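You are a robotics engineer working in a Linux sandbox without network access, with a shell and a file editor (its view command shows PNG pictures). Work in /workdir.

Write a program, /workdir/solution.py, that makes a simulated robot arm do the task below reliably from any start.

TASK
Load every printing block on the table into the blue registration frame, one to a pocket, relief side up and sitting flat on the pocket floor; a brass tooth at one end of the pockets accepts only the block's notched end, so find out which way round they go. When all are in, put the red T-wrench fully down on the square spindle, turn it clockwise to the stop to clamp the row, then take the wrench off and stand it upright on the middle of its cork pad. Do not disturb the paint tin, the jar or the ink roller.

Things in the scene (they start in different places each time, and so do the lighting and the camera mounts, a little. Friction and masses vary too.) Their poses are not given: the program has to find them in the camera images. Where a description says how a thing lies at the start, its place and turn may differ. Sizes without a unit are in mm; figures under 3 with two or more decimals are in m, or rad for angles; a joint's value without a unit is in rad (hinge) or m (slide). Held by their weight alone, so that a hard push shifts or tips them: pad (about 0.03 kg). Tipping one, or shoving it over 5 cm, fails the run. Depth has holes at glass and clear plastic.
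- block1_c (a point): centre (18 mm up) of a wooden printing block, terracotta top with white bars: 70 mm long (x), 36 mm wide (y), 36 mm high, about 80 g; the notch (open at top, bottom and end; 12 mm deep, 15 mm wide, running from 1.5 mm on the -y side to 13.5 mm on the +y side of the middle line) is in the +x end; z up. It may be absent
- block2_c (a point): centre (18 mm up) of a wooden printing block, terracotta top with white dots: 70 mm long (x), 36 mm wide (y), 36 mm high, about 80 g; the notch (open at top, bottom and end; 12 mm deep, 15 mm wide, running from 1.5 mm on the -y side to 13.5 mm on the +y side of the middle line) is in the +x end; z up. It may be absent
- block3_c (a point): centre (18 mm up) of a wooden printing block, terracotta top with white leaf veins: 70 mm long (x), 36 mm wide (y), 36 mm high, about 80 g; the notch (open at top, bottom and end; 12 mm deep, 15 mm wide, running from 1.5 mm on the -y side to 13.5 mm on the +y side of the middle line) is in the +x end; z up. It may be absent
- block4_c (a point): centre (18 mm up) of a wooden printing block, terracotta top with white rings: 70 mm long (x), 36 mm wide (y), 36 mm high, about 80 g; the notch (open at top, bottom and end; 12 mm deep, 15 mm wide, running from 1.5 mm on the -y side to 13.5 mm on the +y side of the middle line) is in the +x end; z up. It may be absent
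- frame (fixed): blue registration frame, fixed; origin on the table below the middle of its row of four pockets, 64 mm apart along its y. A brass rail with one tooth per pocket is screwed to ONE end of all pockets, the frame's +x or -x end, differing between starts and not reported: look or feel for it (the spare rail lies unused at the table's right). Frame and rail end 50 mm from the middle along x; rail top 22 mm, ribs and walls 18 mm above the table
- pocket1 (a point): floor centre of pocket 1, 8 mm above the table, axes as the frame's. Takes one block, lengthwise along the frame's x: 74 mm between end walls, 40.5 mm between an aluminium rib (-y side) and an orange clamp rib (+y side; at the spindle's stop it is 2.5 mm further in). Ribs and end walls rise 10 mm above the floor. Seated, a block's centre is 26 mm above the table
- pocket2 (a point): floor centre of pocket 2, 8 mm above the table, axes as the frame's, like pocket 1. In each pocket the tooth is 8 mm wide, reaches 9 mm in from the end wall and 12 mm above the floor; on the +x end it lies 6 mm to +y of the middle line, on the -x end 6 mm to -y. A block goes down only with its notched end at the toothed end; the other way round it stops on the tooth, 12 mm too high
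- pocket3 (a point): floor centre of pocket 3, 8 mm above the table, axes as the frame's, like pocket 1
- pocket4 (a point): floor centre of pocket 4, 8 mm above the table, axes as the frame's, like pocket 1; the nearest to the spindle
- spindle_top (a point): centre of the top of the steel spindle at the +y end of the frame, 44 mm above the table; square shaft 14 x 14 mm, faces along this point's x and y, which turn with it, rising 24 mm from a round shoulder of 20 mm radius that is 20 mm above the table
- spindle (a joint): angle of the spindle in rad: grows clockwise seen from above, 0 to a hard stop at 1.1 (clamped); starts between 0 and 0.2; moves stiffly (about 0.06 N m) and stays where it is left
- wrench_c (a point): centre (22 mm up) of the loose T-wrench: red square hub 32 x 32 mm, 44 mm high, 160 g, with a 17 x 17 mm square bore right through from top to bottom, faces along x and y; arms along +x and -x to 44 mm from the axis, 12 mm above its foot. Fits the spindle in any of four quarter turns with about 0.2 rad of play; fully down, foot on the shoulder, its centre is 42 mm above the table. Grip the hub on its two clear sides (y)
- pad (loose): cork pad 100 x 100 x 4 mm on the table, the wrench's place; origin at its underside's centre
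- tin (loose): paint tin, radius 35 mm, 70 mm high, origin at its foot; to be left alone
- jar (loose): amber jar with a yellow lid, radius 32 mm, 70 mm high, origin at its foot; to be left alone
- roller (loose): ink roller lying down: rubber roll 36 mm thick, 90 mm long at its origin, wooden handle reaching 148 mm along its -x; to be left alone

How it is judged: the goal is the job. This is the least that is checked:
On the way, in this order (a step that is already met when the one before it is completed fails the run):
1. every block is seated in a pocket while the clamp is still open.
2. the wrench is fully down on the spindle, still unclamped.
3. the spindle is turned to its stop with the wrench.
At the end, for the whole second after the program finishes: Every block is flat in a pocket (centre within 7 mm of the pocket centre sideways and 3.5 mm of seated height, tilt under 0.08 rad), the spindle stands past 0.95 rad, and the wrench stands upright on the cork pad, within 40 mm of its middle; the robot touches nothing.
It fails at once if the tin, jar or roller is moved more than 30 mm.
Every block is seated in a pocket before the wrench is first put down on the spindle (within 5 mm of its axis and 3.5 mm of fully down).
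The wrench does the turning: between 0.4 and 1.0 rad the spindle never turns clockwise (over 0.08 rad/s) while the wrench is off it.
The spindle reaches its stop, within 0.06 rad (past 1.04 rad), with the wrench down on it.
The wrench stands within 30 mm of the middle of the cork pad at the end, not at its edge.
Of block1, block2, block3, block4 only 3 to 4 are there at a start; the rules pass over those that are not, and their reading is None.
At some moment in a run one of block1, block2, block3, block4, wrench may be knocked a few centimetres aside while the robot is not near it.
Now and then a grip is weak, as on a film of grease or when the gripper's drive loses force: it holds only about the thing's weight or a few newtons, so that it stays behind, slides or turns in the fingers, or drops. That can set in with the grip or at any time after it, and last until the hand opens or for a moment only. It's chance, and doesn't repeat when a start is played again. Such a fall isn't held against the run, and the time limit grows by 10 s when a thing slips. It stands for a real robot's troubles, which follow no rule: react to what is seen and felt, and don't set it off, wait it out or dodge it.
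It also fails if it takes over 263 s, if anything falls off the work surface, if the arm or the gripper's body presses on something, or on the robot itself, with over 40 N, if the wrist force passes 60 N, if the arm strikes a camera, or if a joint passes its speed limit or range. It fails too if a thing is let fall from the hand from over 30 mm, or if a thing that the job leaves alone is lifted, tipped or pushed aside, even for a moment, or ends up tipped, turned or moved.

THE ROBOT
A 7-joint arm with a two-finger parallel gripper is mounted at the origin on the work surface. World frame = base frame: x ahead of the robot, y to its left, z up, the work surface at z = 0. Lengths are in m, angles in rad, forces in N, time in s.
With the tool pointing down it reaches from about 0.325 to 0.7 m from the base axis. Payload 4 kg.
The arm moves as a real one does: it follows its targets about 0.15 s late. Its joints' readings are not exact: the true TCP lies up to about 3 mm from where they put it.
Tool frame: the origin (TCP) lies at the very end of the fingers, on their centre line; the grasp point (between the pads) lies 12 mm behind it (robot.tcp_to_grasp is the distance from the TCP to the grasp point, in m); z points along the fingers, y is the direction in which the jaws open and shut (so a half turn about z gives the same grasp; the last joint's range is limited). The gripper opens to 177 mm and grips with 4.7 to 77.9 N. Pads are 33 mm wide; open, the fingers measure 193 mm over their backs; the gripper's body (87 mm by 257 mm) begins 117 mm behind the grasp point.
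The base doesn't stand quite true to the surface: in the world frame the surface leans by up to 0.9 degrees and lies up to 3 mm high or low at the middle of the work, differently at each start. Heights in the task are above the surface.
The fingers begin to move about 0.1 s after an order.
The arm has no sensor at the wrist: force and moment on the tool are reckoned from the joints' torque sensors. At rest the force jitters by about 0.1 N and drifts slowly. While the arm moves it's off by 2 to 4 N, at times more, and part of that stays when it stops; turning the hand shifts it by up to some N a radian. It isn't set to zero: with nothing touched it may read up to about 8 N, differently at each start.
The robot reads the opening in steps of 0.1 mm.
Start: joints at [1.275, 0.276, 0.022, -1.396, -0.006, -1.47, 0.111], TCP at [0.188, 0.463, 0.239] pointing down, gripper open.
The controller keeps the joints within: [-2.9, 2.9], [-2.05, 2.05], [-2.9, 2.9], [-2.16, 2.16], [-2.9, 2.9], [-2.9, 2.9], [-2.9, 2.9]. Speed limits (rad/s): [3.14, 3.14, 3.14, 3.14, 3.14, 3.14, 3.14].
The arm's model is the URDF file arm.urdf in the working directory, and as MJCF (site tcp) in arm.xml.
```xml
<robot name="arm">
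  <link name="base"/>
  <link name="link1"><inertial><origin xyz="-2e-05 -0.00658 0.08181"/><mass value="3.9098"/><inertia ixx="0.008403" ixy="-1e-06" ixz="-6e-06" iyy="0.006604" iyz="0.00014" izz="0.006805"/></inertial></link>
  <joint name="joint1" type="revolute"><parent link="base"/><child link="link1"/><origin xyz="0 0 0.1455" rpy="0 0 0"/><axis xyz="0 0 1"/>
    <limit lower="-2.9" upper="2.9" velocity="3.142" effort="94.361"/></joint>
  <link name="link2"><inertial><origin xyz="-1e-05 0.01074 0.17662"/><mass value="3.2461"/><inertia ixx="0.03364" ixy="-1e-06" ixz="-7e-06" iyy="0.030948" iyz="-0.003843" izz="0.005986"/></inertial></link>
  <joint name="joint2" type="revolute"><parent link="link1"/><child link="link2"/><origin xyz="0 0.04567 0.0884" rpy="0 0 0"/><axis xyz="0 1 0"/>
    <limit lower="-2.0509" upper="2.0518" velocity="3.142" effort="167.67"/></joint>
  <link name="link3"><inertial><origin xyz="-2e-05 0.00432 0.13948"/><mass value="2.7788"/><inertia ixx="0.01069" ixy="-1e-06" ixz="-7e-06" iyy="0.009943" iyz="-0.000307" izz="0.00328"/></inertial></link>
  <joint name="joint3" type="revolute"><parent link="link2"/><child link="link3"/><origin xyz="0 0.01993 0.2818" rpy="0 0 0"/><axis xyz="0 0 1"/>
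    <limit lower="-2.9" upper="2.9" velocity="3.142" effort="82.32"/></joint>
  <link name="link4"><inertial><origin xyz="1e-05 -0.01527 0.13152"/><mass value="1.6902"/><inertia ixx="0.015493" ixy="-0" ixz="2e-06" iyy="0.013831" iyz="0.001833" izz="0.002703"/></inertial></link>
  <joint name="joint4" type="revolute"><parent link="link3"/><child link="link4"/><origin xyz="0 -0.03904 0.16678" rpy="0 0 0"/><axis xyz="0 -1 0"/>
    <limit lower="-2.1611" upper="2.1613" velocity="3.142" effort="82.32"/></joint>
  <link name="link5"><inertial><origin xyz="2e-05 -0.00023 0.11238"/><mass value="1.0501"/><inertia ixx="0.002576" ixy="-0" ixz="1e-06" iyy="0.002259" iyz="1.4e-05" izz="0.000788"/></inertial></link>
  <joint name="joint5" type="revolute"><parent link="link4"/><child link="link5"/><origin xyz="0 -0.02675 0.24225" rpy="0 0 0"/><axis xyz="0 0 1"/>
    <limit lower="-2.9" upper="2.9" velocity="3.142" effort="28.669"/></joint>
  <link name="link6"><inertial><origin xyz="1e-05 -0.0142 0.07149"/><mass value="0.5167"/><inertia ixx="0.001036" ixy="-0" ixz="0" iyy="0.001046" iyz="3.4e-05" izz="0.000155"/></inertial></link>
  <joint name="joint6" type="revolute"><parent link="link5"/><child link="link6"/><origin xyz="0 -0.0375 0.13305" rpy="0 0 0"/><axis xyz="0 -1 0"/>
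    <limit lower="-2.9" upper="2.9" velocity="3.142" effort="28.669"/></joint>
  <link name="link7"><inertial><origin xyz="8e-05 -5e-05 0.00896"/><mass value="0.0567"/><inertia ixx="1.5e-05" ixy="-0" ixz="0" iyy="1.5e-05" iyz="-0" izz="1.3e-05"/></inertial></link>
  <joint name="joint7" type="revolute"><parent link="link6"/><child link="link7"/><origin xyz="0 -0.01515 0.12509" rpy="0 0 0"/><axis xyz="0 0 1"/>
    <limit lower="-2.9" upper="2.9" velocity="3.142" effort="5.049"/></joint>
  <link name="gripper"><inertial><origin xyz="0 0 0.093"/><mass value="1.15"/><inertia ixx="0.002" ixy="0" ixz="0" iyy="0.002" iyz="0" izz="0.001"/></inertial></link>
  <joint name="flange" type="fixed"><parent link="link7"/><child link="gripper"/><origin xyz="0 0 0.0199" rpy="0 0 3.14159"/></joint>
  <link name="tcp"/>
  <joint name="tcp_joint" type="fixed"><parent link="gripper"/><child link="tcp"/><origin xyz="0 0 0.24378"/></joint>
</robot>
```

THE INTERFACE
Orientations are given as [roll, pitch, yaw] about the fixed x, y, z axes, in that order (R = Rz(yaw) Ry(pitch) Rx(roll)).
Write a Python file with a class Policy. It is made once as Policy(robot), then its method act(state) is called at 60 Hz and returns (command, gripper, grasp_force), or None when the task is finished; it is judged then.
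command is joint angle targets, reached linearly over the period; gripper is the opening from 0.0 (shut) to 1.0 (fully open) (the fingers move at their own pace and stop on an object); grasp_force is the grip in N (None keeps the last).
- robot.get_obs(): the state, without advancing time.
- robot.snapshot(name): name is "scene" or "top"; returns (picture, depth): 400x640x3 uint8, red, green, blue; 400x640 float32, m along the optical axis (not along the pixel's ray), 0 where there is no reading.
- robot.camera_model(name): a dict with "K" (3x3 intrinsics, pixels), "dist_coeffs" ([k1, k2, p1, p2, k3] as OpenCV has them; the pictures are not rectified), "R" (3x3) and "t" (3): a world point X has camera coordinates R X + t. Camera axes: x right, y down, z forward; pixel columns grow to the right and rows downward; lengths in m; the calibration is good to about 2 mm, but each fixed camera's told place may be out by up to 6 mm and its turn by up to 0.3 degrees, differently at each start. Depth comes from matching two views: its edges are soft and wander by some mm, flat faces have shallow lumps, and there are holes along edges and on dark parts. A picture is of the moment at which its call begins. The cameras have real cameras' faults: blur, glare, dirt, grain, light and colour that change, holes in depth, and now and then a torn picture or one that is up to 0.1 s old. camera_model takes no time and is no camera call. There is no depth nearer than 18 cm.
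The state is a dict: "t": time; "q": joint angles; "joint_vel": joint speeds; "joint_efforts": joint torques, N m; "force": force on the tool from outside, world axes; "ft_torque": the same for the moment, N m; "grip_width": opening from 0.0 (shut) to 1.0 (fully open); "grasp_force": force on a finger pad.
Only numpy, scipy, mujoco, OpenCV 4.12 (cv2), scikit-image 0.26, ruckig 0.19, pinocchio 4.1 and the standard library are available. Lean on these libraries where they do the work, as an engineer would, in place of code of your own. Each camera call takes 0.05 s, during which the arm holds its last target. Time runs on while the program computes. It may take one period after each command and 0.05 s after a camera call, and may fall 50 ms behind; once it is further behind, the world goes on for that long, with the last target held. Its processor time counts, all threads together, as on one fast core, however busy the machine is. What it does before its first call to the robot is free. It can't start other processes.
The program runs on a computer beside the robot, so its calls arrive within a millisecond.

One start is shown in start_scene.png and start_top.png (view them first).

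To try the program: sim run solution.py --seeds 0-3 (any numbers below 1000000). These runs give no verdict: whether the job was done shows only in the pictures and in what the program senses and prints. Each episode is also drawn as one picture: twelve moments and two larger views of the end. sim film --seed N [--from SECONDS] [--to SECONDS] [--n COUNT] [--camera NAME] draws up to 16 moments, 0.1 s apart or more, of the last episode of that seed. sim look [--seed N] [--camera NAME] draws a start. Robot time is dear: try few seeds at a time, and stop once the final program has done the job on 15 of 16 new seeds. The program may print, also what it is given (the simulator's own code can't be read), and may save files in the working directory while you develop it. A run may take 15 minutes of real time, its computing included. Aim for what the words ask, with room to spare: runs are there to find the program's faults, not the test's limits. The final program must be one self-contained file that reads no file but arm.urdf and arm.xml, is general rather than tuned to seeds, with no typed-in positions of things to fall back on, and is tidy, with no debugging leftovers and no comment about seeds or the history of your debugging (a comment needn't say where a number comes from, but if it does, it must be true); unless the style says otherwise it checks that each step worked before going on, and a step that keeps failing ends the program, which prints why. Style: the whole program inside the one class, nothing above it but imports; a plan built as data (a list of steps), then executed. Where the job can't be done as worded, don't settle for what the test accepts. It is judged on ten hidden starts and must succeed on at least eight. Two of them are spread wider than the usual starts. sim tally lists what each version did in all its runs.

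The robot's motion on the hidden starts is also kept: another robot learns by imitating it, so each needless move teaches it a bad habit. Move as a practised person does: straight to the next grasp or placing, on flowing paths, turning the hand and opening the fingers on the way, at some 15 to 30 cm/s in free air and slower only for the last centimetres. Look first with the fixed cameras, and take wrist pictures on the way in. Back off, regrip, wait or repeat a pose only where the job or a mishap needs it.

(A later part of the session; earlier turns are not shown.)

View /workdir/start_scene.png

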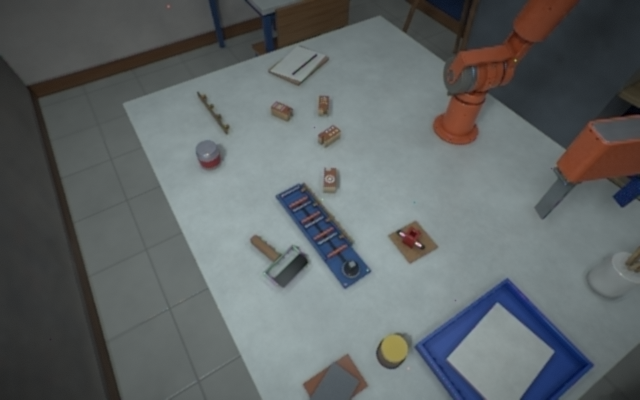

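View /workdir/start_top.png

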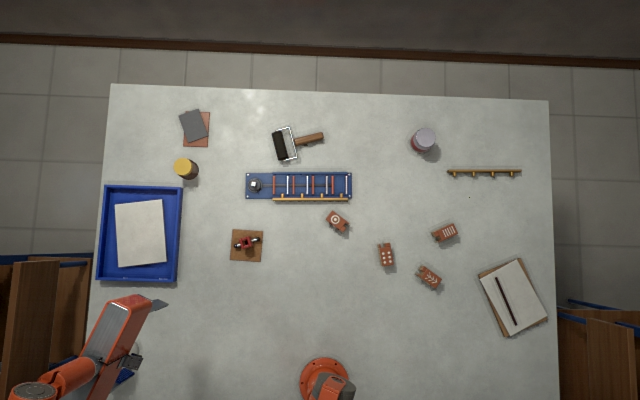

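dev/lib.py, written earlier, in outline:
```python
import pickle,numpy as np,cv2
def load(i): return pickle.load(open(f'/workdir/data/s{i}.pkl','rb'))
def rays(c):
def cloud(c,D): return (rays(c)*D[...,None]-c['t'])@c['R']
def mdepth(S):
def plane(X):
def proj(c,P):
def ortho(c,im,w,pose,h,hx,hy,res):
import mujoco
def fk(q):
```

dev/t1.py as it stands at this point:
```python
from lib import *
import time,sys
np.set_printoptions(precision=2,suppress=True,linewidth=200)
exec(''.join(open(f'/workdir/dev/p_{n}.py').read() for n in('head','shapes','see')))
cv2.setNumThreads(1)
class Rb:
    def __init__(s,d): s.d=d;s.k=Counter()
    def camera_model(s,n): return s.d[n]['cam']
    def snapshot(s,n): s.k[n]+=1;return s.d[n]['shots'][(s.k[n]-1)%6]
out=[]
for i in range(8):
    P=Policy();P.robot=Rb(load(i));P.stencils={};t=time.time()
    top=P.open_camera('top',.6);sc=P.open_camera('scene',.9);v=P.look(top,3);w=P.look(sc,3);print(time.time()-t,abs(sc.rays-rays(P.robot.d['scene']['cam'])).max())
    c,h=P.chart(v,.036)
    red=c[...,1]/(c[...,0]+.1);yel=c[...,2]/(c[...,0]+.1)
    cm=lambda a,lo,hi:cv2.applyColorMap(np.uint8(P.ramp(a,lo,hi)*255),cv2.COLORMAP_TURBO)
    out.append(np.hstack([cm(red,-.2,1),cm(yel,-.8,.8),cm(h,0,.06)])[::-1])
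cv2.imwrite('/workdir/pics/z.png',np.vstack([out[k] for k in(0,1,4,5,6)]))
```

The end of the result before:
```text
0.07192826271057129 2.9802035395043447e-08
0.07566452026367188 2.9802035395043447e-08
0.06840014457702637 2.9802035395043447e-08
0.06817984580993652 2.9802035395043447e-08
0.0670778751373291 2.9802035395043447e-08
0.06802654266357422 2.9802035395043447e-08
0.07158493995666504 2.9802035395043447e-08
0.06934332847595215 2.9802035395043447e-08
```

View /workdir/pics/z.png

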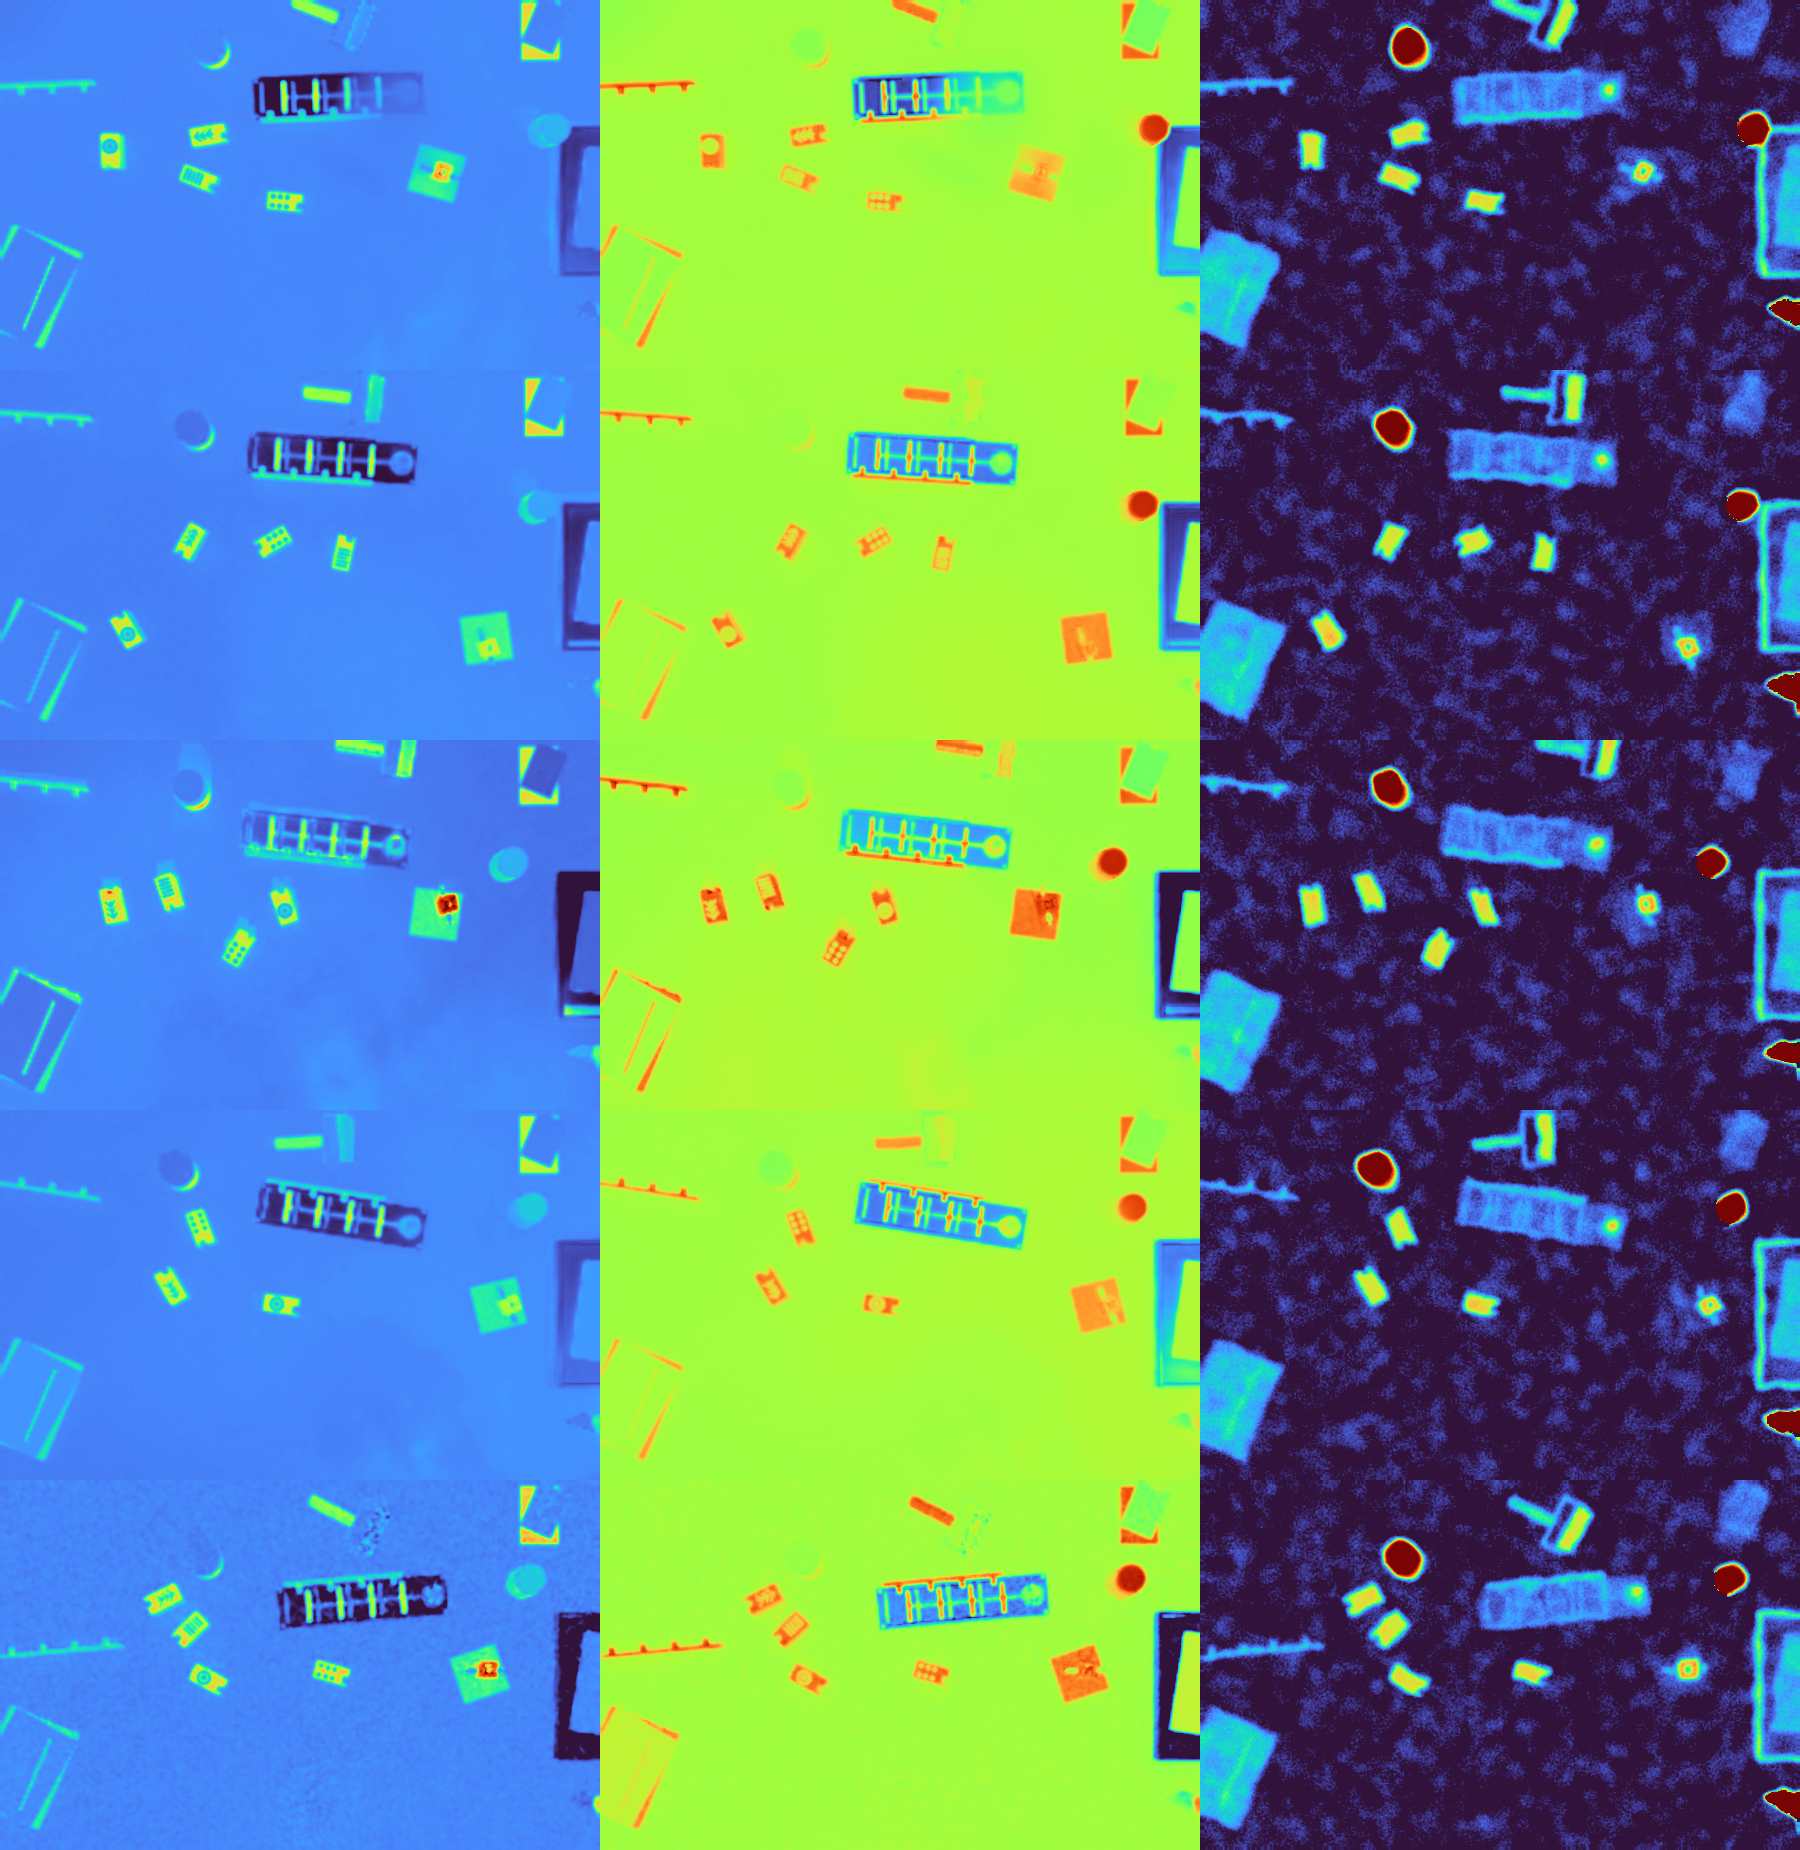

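```bash
cd /workdir; cat > dev/p_find.py <<'E'
    # ------------------------------------------------------------------ finding things

    def locate(self, view, shape, pose, beside=(), rounds=8, backdrop=None):
        """Refines the place and yaw of a standing thing; also returns the misfit."""
        (x, y, yaw), misfit = self.match(
            view, lambda x, y, yaw: [self.placed(shape, x, y, pose[2], yaw), *beside], np.take(pose, [0, 1, 3]),
            (0.001, 0.001, 0.001 / np.abs(shape.points[:, :2]).max()), rounds, backdrop, pose[2] + 0.06)
        return np.array([x, y, pose[2], yaw, 0]), misfit

    def patches(self, mask):
        """The bounding rectangles (x, y, yaw, length, width) of a map's connected patches."""
        for contour in cv2.findContours(np.uint8(mask.T), cv2.RETR_EXTERNAL, cv2.CHAIN_APPROX_SIMPLE)[0]:
            middle, (a, b), angle = cv2.minAreaRect(contour)
            yield np.r_[self.MAP_CORNER + np.multiply(middle, self.MAP_CELL), np.radians(angle + 90 * (b > a)),
                        max(a, b) * self.MAP_CELL, min(a, b) * self.MAP_CELL]

    def best_patch(self, masks, length, width, name):
        found = [(abs(p[3] - length) + abs(p[4] - width), *p[:3]) for mask in masks for p in self.patches(mask)]
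        if not found or min(found)[0] > 0.035:
            raise self.Mishap(f"the {name} is not to be seen")
        return min(found)[1:]

    def find_frame(self, view):
        """The frame's pose and the end (+1 or -1 along its x) that carries the toothed rail."""
        colour, height = self.chart(view, 0.012)
        blueness, raised = -colour[..., 2] / (colour[..., 0] + 0.1), cv2.blur(height, (5, 5)) > 0.002
        masks = [cv2.morphologyEx(np.uint8(raised & (blueness > least)), cv2.MORPH_CLOSE, np.ones((5, 5)))
                 for least in (0.05, 0.09, 0.15, 0.25)]
        x, y, along = self.best_patch(masks, 0.345, 0.085, "frame")
        ribs, gaps, guesses = np.multiply(self.POCKET_Y, 1000) + 22.5, np.multiply(self.POCKET_Y, 1000), []
        for yaw in (along - np.pi / 2, along + np.pi / 2):
            for shift in np.arange(-0.056, -0.015, 0.002):
                pose = self.offset(np.array([x, y, 0, self.wrap(yaw), 0]), y=shift)
                on, off = (self.sample(view, pose, (-20, -12, 12, 20), ys, 18)[0][:, 1].mean() for ys in (ribs, gaps))
                spindle = self.sample(view, pose, (-9, 0, 9), np.add((-9, 0, 9), self.SPINDLE_Y * 1000), 25)[1]
                guesses.append((on - off + 10 * np.median(spindle), *pose))
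        pose = np.array(max(guesses)[1:])
        brass = {end: self.sample(view, pose, end * np.arange(42, 51, 2), np.arange(-115, 116, 5), 22)[0][:, 2].mean()
                 for end in (-1, 1)}
        return pose, max(brass, key=brass.get)

    def find_pad(self, view):
        colour, height = self.chart(view, self.PAD_TOP)
        warmth = (colour[..., 1] + colour[..., 2]) / (colour[..., 0] + 0.1)
        masks = [cv2.morphologyEx(cv2.morphologyEx(np.uint8((warmth > least) & (height < 0.055)), cv2.MORPH_CLOSE,
                                                   np.ones((9, 9))), cv2.MORPH_OPEN, np.ones((21, 21)))
                 for least in (0.15, 0.25, 0.4)]
        x, y, yaw = self.best_patch(masks, 0.1, 0.1, "cork pad")
        return self.locate(view, self.shapes["pad"], np.array([x, y, 0, yaw, 0]))[0]

    def offset(self, pose, x=0.0, y=0.0, z=0.0, yaw=0.0):
        return pose + np.r_[self.turn(pose[3]) @ (x, y, z), yaw, 0]

E
cat > dev/t2.py <<'E'
from lib import *
import time,sys
np.set_printoptions(precision=2,suppress=True,linewidth=200)
exec(''.join(open(f'/workdir/dev/p_{n}.py').read() for n in('head','shapes','see','find')))
cv2.setNumThreads(1)
class Rb:
    def __init__(s,d): s.d=d;s.k=Counter()
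    def camera_model(s,n): return s.d[n]['cam']
    def snapshot(s,n): s.k[n]+=1;return s.d[n]['shots'][(s.k[n]-1)%6]
def setup(i,pr=True):
    P=Policy();P.robot=Rb(load(i));P.stencils={};P.shapes=dict(block=P.block_shape(),wrench=P.wrench_shape(),pad=P.shape(P.box('cork',-50,50,-50,50,0,4,-9)))
    top=P.open_camera('top',.5);sc=P.open_camera('scene',.8);v=P.look(top,3);w=P.look(sc,3)
    t=time.time();f0,e=P.find_frame(v);P.e=e;fs=P.frame_shape(e);f,m=P.locate(v,fs,f0);t1=time.time()
    g0,e2=P.find_frame(w);g,m2=P.locate(w,fs,g0)
    if pr:print(i,e,e2,f*1e3,(f0-f)*1e3,round(m,2),(g-f)*1e3,(g0-g)*1e3,round(m2,2),round(t1-t,2))
    R=P.turn(f[3]-g[3]);sc.R=sc.R@R.T;sc.place=R@(sc.place-g[:3])+f[:3]
    return P,v,w,f
if __name__=='__main__':
  for i in range(8):
    P,v,w,f=setup(i)
    pad=P.find_pad(v);p2,m=P.locate(w,P.shapes['pad'],pad);print('   pad',pad*1e3,(p2-pad)*1e3)
    t=time.time();c,h=P.chart(v,.036)
    warm=P.ramp(cv2.dilate(cv2.blur(c[...,1],(3,3)),np.ones((9,9))),.04,.08)
    ev=P.ramp(h,.016,.028)*(h<.058)*warm
    B=P.rectangles(ev,.07,.036,.4);W=P.rectangles(ev,.032,.032,.4);print('   ',round(time.time()-t,3),np.array(W)[:,0])
    for s,x,y,a in B:
        t=time.time()
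        p=np.array([x,y,0,a,0]);A,Bc=[P.sample(v,p,e*np.arange(12,24,2),np.arange(-10,11,2),36)[0] for e in(1,-1)]
        rs=[P.locate(v,P.shapes['block'],p+[0,0,0,k,0]) for k in(0,np.pi)];b=min(rs,key=lambda r:r[1])[0];t=time.time()-t
        b2,m=P.locate(w,P.shapes['block'],b)
        print('   blk %.2f'%s,b[:2]*1e3,np.array([r[1] for r in rs]),A.mean(0)-Bc.mean(0),A.mean(0),'sc',(b2-b)[[0,1,3]]*1e3,round(m,2),round(t,3))
    s,x,y,a=W[0];ys=np.arange(0,np.pi,.1)
    sc=[np.clip(P.sample(v,np.array([x,y,.004,a]),[-40,-35,-30,-25,25,30,35,40],(-3,0,3),14)[1],0,.02).mean() for a in ys]
    p=np.array([x,y,.004,ys[np.argmax(sc)],0]);b,m=P.locate(v,P.shapes['wrench'],p,[P.placed(P.shapes['pad'],*pad)]);b2,m2=P.locate(w,P.shapes['wrench'],b,[P.placed(P.shapes['pad'],*p2)])
    print('   wr',b*1e3,(p-b)*1e3,round(m,2),(b2-b)*1e3,round(m2,2))
E
OMP_NUM_THREADS=1 python3 dev/t2.py
```

```text
0 -1 -1 [673.19  -0.98   0.   -49.87   0.  ] [  2.98   0.74   0.   -20.44   0.  ] 0.24 [-11.69  -3.36   0.    12.52   0.  ] [ 2.62  0.39  0.   14.63  0.  ] 0.21 0.05
   pad [ 514.04  236.74    0.   3418.89    0.  ] [ 2.63  3.37  0.   -4.25  0.  ]
    0.141 [0.84 0.76 0.75 0.73 0.73 0.72 0.71 0.68 0.49]
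   blk 0.86 [ 502.18 -244.53] [0.05 0.27] [-0.24  0.15  0.15] [0.6  0.31 0.26] sc [ -3.83   0.11 -11.21] 0.13 0.019
   blk 0.85 [ 557.2  -420.59] [0.15 0.06] [ 0.3  -0.17 -0.18] [0.81 0.14 0.08] sc [ -4.44   1.03 -13.78] 0.12 0.022
   blk 0.83 [ 589.41 -224.83] [0.02 0.19] [-0.18  0.12  0.11] [0.55 0.31 0.26] sc [-1.97 -0.8  12.29] 0.14 0.017
   blk 0.77 [455.49 -71.71] [0.06 0.3 ] [-0.14  0.08  0.09] [0.6  0.32 0.25] sc [-1.18  2.33 15.22] 0.16 0.021
   blk 0.47 [519.35 248.4 ] [0.84 0.85] [ 0.23 -0.15  0.04] [0.72 0.21 0.23] sc [ 0.7  -0.12 46.05] 0.78 0.027
   blk 0.41 [ 743.99 -203.28] [0.5  0.57] [ 0.07 -0.01 -0.01] [0.85 0.07 0.  ] sc [  3.49  -4.81 -13.46] 0.43 0.026
   wr [ 514.83  242.98    4.   1875.94    0.  ] [  1.17   3.02   0.   -75.94   0.  ] 0.12 [  1.38   1.1    0.   -25.4    0.  ] 0.1
1 -1 -1 [691.55 -14.32   0.    72.52   0.  ] [ 2.31 -0.34  0.   12.55  0.  ] 0.1 [ 7.82 -5.04  0.   -3.71  0.  ] [ 0.05 -0.45  0.   -6.39  0.  ] 0.2 0.05
   pad [ 320.58  339.63    0.   1434.78    0.  ] [ 0.42 -0.94  0.   -4.5   0.  ]
    0.14 [0.76 0.76 0.72 0.69 0.65 0.65 0.52 0.41]
   blk 0.88 [ 338.55 -389.57] [0.18 0.06] [ 0.2  -0.1  -0.09] [0.6  0.15 0.12] sc [  3.46   2.18 -32.2 ] 0.36 0.027
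   blk 0.80 [ 516.4  -262.02] [0.16 0.06] [ 0.12 -0.08 -0.07] [0.6  0.18 0.15] sc [  1.69   1.12 -10.08] 0.19 0.017
   blk 0.75 [515.88 -94.96] [0.2  0.05] [ 0.13 -0.05 -0.05] [0.62 0.22 0.18] sc [  1.02  -1.15 -41.22] 0.28 0.014
   blk 0.72 [493.21  46.34] [0.05 0.26] [-0.22  0.08  0.07] [0.47 0.26 0.21] sc [  2.28  -0.73 -12.48] 0.21 0.016
   blk 0.57 [310.27 333.24] [0.96 0.98] [0.02 0.13 0.05] [0.43 0.22 0.18] sc [ -6.34   0.5  361.26] 0.91 0.027
   blk 0.41 [813.57 108.87] [0.55 0.55] [0.   0.01 0.01] [0.18 0.06 0.03] sc [-0.07 -1.04 55.02] 0.87 0.016
   wr [ 303.21  335.77    4.   2764.7     0.  ] [  0.79   0.23   0.   -64.7    0.  ] 0.06 [ 1.45 -1.59  0.   57.73  0.  ] 0.14
2 -1 -1 [607.32  29.96   0.   -10.78   0.  ] [ 0.31 -0.    0.    3.69  0.  ] 0.12 [-5.09  9.03  0.   -0.38  0.  ] [ 1.96 -0.92  0.    1.55  0.  ] 0.21 0.03
   pad [386.04 275.97   0.   287.11   0.  ] [ 2.32 -1.71  0.   -2.19  0.  ]
    0.128 [0.82 0.73 0.67 0.67 0.57 0.45 0.44]
   blk 0.84 [ 442.51 -122.37] [0.03 0.18] [-0.14  0.13  0.1 ] [0.54 0.34 0.28] sc [  1.49  -0.05 -64.49] 0.16 0.02
   blk 0.82 [ 379.91 -290.84] [0.13 0.05] [ 0.1  -0.06 -0.05] [0.63 0.22 0.2 ] sc [ 2.26  4.31 -0.14] 0.16 0.019
   blk 0.77 [ 556.92 -248.06] [0.06 0.32] [-0.15  0.17  0.15] [0.5  0.34 0.29] sc [ 0.7  3.2 -1.3] 0.15 0.015
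   blk 0.46 [ 749.55 -280.28] [0.51 0.49] [0.07 0.   0.01] [0.66 0.06 0.02] sc [ 11.11   1.3  266.14] 0.43 0.026
   wr [ 392.56  278.55    4.   1520.39    0.  ] [ -0.56  -0.55   0.   -20.39   0.  ] 0.09 [  1.4   -2.52   0.   -14.91   0.  ] 0.08
3 -1 -1 [668.32 -32.15   0.     7.35   0.  ] [0.56 0.34 0.   0.22 0.  ] 0.14 [ 2.05  8.18  0.   -3.94  0.  ] [ 0.05 -1.82  0.    4.05  0.  ] 0.18 0.03
   pad [ 468.    308.12    0.   1988.02    0.  ] [-0.14 -2.14  0.   40.68  0.  ]
    0.178 [0.77 0.73 0.69 0.67 0.65 0.65 0.65 0.65 0.62 0.61 0.58 0.54]
   blk 0.85 [ 383.93 -423.47] [0.04 0.21] [-0.21  0.14  0.14] [0.48 0.29 0.25] sc [  4.74  -2.86 -47.73] 0.12 0.021
   blk 0.83 [549.89 -40.16] [0.09 0.33] [-0.36  0.22  0.22] [0.6  0.37 0.31] sc [ 1.12 -0.57 29.52] 0.11 0.02
   blk 0.83 [ 468.73 -350.53] [0.3  0.06] [ 0.15 -0.09 -0.09] [0.68 0.2  0.16] sc [ 3.8   0.83 12.29] 0.11 0.018
   blk 0.78 [ 537.89 -209.4 ] [0.04 0.27] [-0.16  0.13  0.13] [0.58 0.34 0.28] sc [ 2.06 -0.16 20.18] 0.11 0.02
   blk 0.62 [790.25 137.79] [0.58 0.52] [ 0.01 -0.01 -0.02] [0.35 0.11 0.2 ] sc [  3.17  -1.33 176.23] 0.55 0.02
   blk 0.57 [449.76 318.91] [0.92 0.84] [ 0.11 -0.15 -0.05] [0.62 0.27 0.21] sc [-0.75 -1.46 30.76] 0.77 0.027
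   wr [ 540.07 -220.73    4.   1421.3     0.  ] [  1.93  -5.27   0.   -21.3    0.  ] 0.26 [  3.86   6.74   0.   187.5    0.  ] 0.28
4 -1 -1 [672.34 -27.22   0.   119.67   0.  ] [ 3.79  0.26  0.   34.14  0.  ] 0.14 [ 0.42 -1.19  0.    4.72  0.  ] [  0.93  -1.88   0.   -10.6    0.  ] 0.23 0.05
   pad [ 513.52  236.27    0.   3278.89    0.  ] [-0.76  2.85  0.    2.48  0.  ]
    0.198 [0.87 0.73 0.7  0.69 0.69 0.69 0.66 0.65 0.64 0.59 0.58 0.43 0.42]
   blk 0.93 [ 528.52 -418.84] [0.14 0.05] [ 0.19 -0.12 -0.1 ] [0.69 0.2  0.17] sc [ -0.11  -3.61 -42.89] 0.21 0.02
   blk 0.86 [ 554.98 -304.88] [0.05 0.22] [-0.2   0.16  0.16] [0.53 0.32 0.29] sc [ 0.38 -2.22 44.48] 0.21 0.026
   blk 0.81 [ 442.35 -164.8 ] [0.09 0.23] [-0.13  0.08  0.06] [0.6 0.3 0.3] sc [1.83 0.79 4.84] 0.17 0.025
   blk 0.79 [526.11 -73.79] [0.32 0.1 ] [ 0.33 -0.18 -0.16] [0.88 0.14 0.15] sc [ -0.08  -0.04 -45.91] 0.21 0.018
   blk 0.65 [830.61 173.01] [0.41 0.5 ] [-0.01 -0.02 -0.01] [0.12 0.06 0.04] sc [  3.16   0.11 135.74] 0.92 0.022
   blk 0.52 [531.67 256.18] [0.81 0.8 ] [ 0.02 -0.25 -0.11] [0.32 0.1  0.1 ] sc [  1.69   3.22 203.57] 0.79 0.024
   wr [ 529.76  254.87    4.   2899.22    0.  ] [  0.24  -0.87   0.   -99.22   0.  ] 0.06 [-1.8   1.54  0.   15.74  0.  ] 0.15
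5 1 1 [658.41   4.66   0.   161.09   0.  ] [-0.49  0.83  0.   -0.33  0.  ] 0.1 [ 3.74 -0.48  0.    7.23  0.  ] [ -4.71  -1.71   0.   -43.97   0.  ] 0.21 0.04
   pad [ 469.36  363.38    0.   1331.71    0.  ] [ 0.14  1.39  0.   -5.43  0.  ]
    0.101 [0.87 0.72 0.71 0.7  0.7  0.65 0.47]
   blk 0.88 [ 506.54 -300.24] [0.17 0.03] [ 0.12 -0.09 -0.09] [0.7  0.22 0.16] sc [  0.21  -1.14 -29.62] 0.15 0.024
   blk 0.83 [ 623.38 -241.01] [0.04 0.2 ] [-0.11  0.07  0.07] [0.57 0.33 0.28] sc [ 1.33 -0.79  9.97] 0.17 0.017
   blk 0.76 [469.59 -78.94] [0.07 0.33] [-0.14  0.13  0.12] [0.63 0.35 0.31] sc [ 0.16 -0.78 17.14] 0.14 0.019
   blk 0.47 [471.02 384.17] [0.93 0.96] [ 0.15  0.07 -0.01] [0.58 0.25 0.18] sc [ -0.36   0.18 -11.87] 0.8 0.026
   blk 0.40 [ 723.  -263.1] [0.54 0.56] [ 0.04 -0.01 -0.  ] [0.65 0.05 0.01] sc [  6.97   5.12 119.52] 0.36 0.026
   wr [ 469.    379.57    4.   2691.78    0.  ] [-1.   -1.57  0.    8.22  0.  ] 0.1 [ 0.12  0.33  0.   -8.11  0.  ] 0.12
6 1 1 [616.99  49.56   0.   -90.41   0.  ] [-1.02  0.92  0.    0.38  0.  ] 0.1 [5.39 1.66 0.   0.24 0.  ] [ -5.33  -1.42   0.   -42.38   0.  ] 0.19 0.04
   pad [ 472.3   326.36    0.   2815.34    0.  ] [1.11 1.02 0.   0.   0.  ]
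    0.144 [0.75 0.74 0.69 0.69 0.63 0.63 0.62 0.58]
   blk 0.87 [ 620.94 -315.56] [0.16 0.03] [ 0.09 -0.11 -0.06] [0.72 0.25 0.24] sc [  0.05  -1.42 -44.65] 0.19 0.017
   blk 0.86 [ 459.33 -225.29] [0.05 0.29] [-0.16  0.18  0.11] [0.63 0.38 0.31] sc [  0.77   1.69 -18.41] 0.12 0.021
   blk 0.86 [ 559.92 -261.42] [0.16 0.04] [ 0.13 -0.11 -0.1 ] [0.73 0.24 0.2 ] sc [  2.44   0.75 -21.37] 0.15 0.017
   blk 0.72 [472.37  22.17] [0.05 0.26] [-0.09  0.06  0.05] [0.54 0.33 0.27] sc [  1.08  -1.07 -19.16] 0.15 0.012
   blk 0.59 [480.18 334.93] [0.95 0.91] [ 0.07 -0.24 -0.11] [0.35 0.06 0.04] sc [   0.47    3.08 -254.63] 0.77 0.023
   wr [ 477.01   12.47    4.   1493.33    0.  ] [-1.01 -4.47  0.    6.67  0.  ] 0.44 [  1.58   7.89   0.   143.51   0.  ] 0.38
7 -1 -1 [ 659.63    9.98    0.   -119.43    0.  ] [ 1.54  0.29  0.   12.7   0.  ] 0.1 [-3.99  3.47  0.   -7.77  0.  ] [ 0.46 -2.44  0.   -0.01  0.  ] 0.18 0.05
   pad [ 435.61  186.61    0.   1610.8     0.  ] [ 0.05  1.1   0.   17.89  0.  ]
    0.15 [0.76 0.74 0.7  0.69 0.69 0.69 0.68 0.67 0.63]
   blk 0.88 [ 520.73 -453.62] [0.19 0.04] [ 0.1  -0.08 -0.09] [0.66 0.25 0.19] sc [ 0.96  0.55 -6.66] 0.13 0.027
   blk 0.86 [ 375.95 -288.67] [0.04 0.16] [-0.1   0.11  0.12] [0.57 0.34 0.28] sc [-0.39 -1.05  7.88] 0.12 0.019
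   blk 0.79 [ 583.96 -320.09] [0.07 0.33] [-0.33  0.18  0.21] [0.54 0.33 0.29] sc [ 0.54  1.28 44.5 ] 0.15 0.025
   blk 0.74 [469.63 -52.23] [0.04 0.21] [-0.14  0.15  0.16] [0.64 0.37 0.32] sc [-1.62 -3.24 12.73] 0.18 0.018
   blk 0.48 [441.46 201.73] [0.97 0.96] [-0.    0.14  0.06] [0.43 0.35 0.21] sc [  -1.98   -1.33 -131.46] 0.73 0.026
   wr [ 442.51  204.14    4.   2005.48    0.  ] [  -2.51    1.86    0.   -105.48    0.  ] 0.06 [-0.18  0.09  0.    6.81  0.  ] 0.08
```

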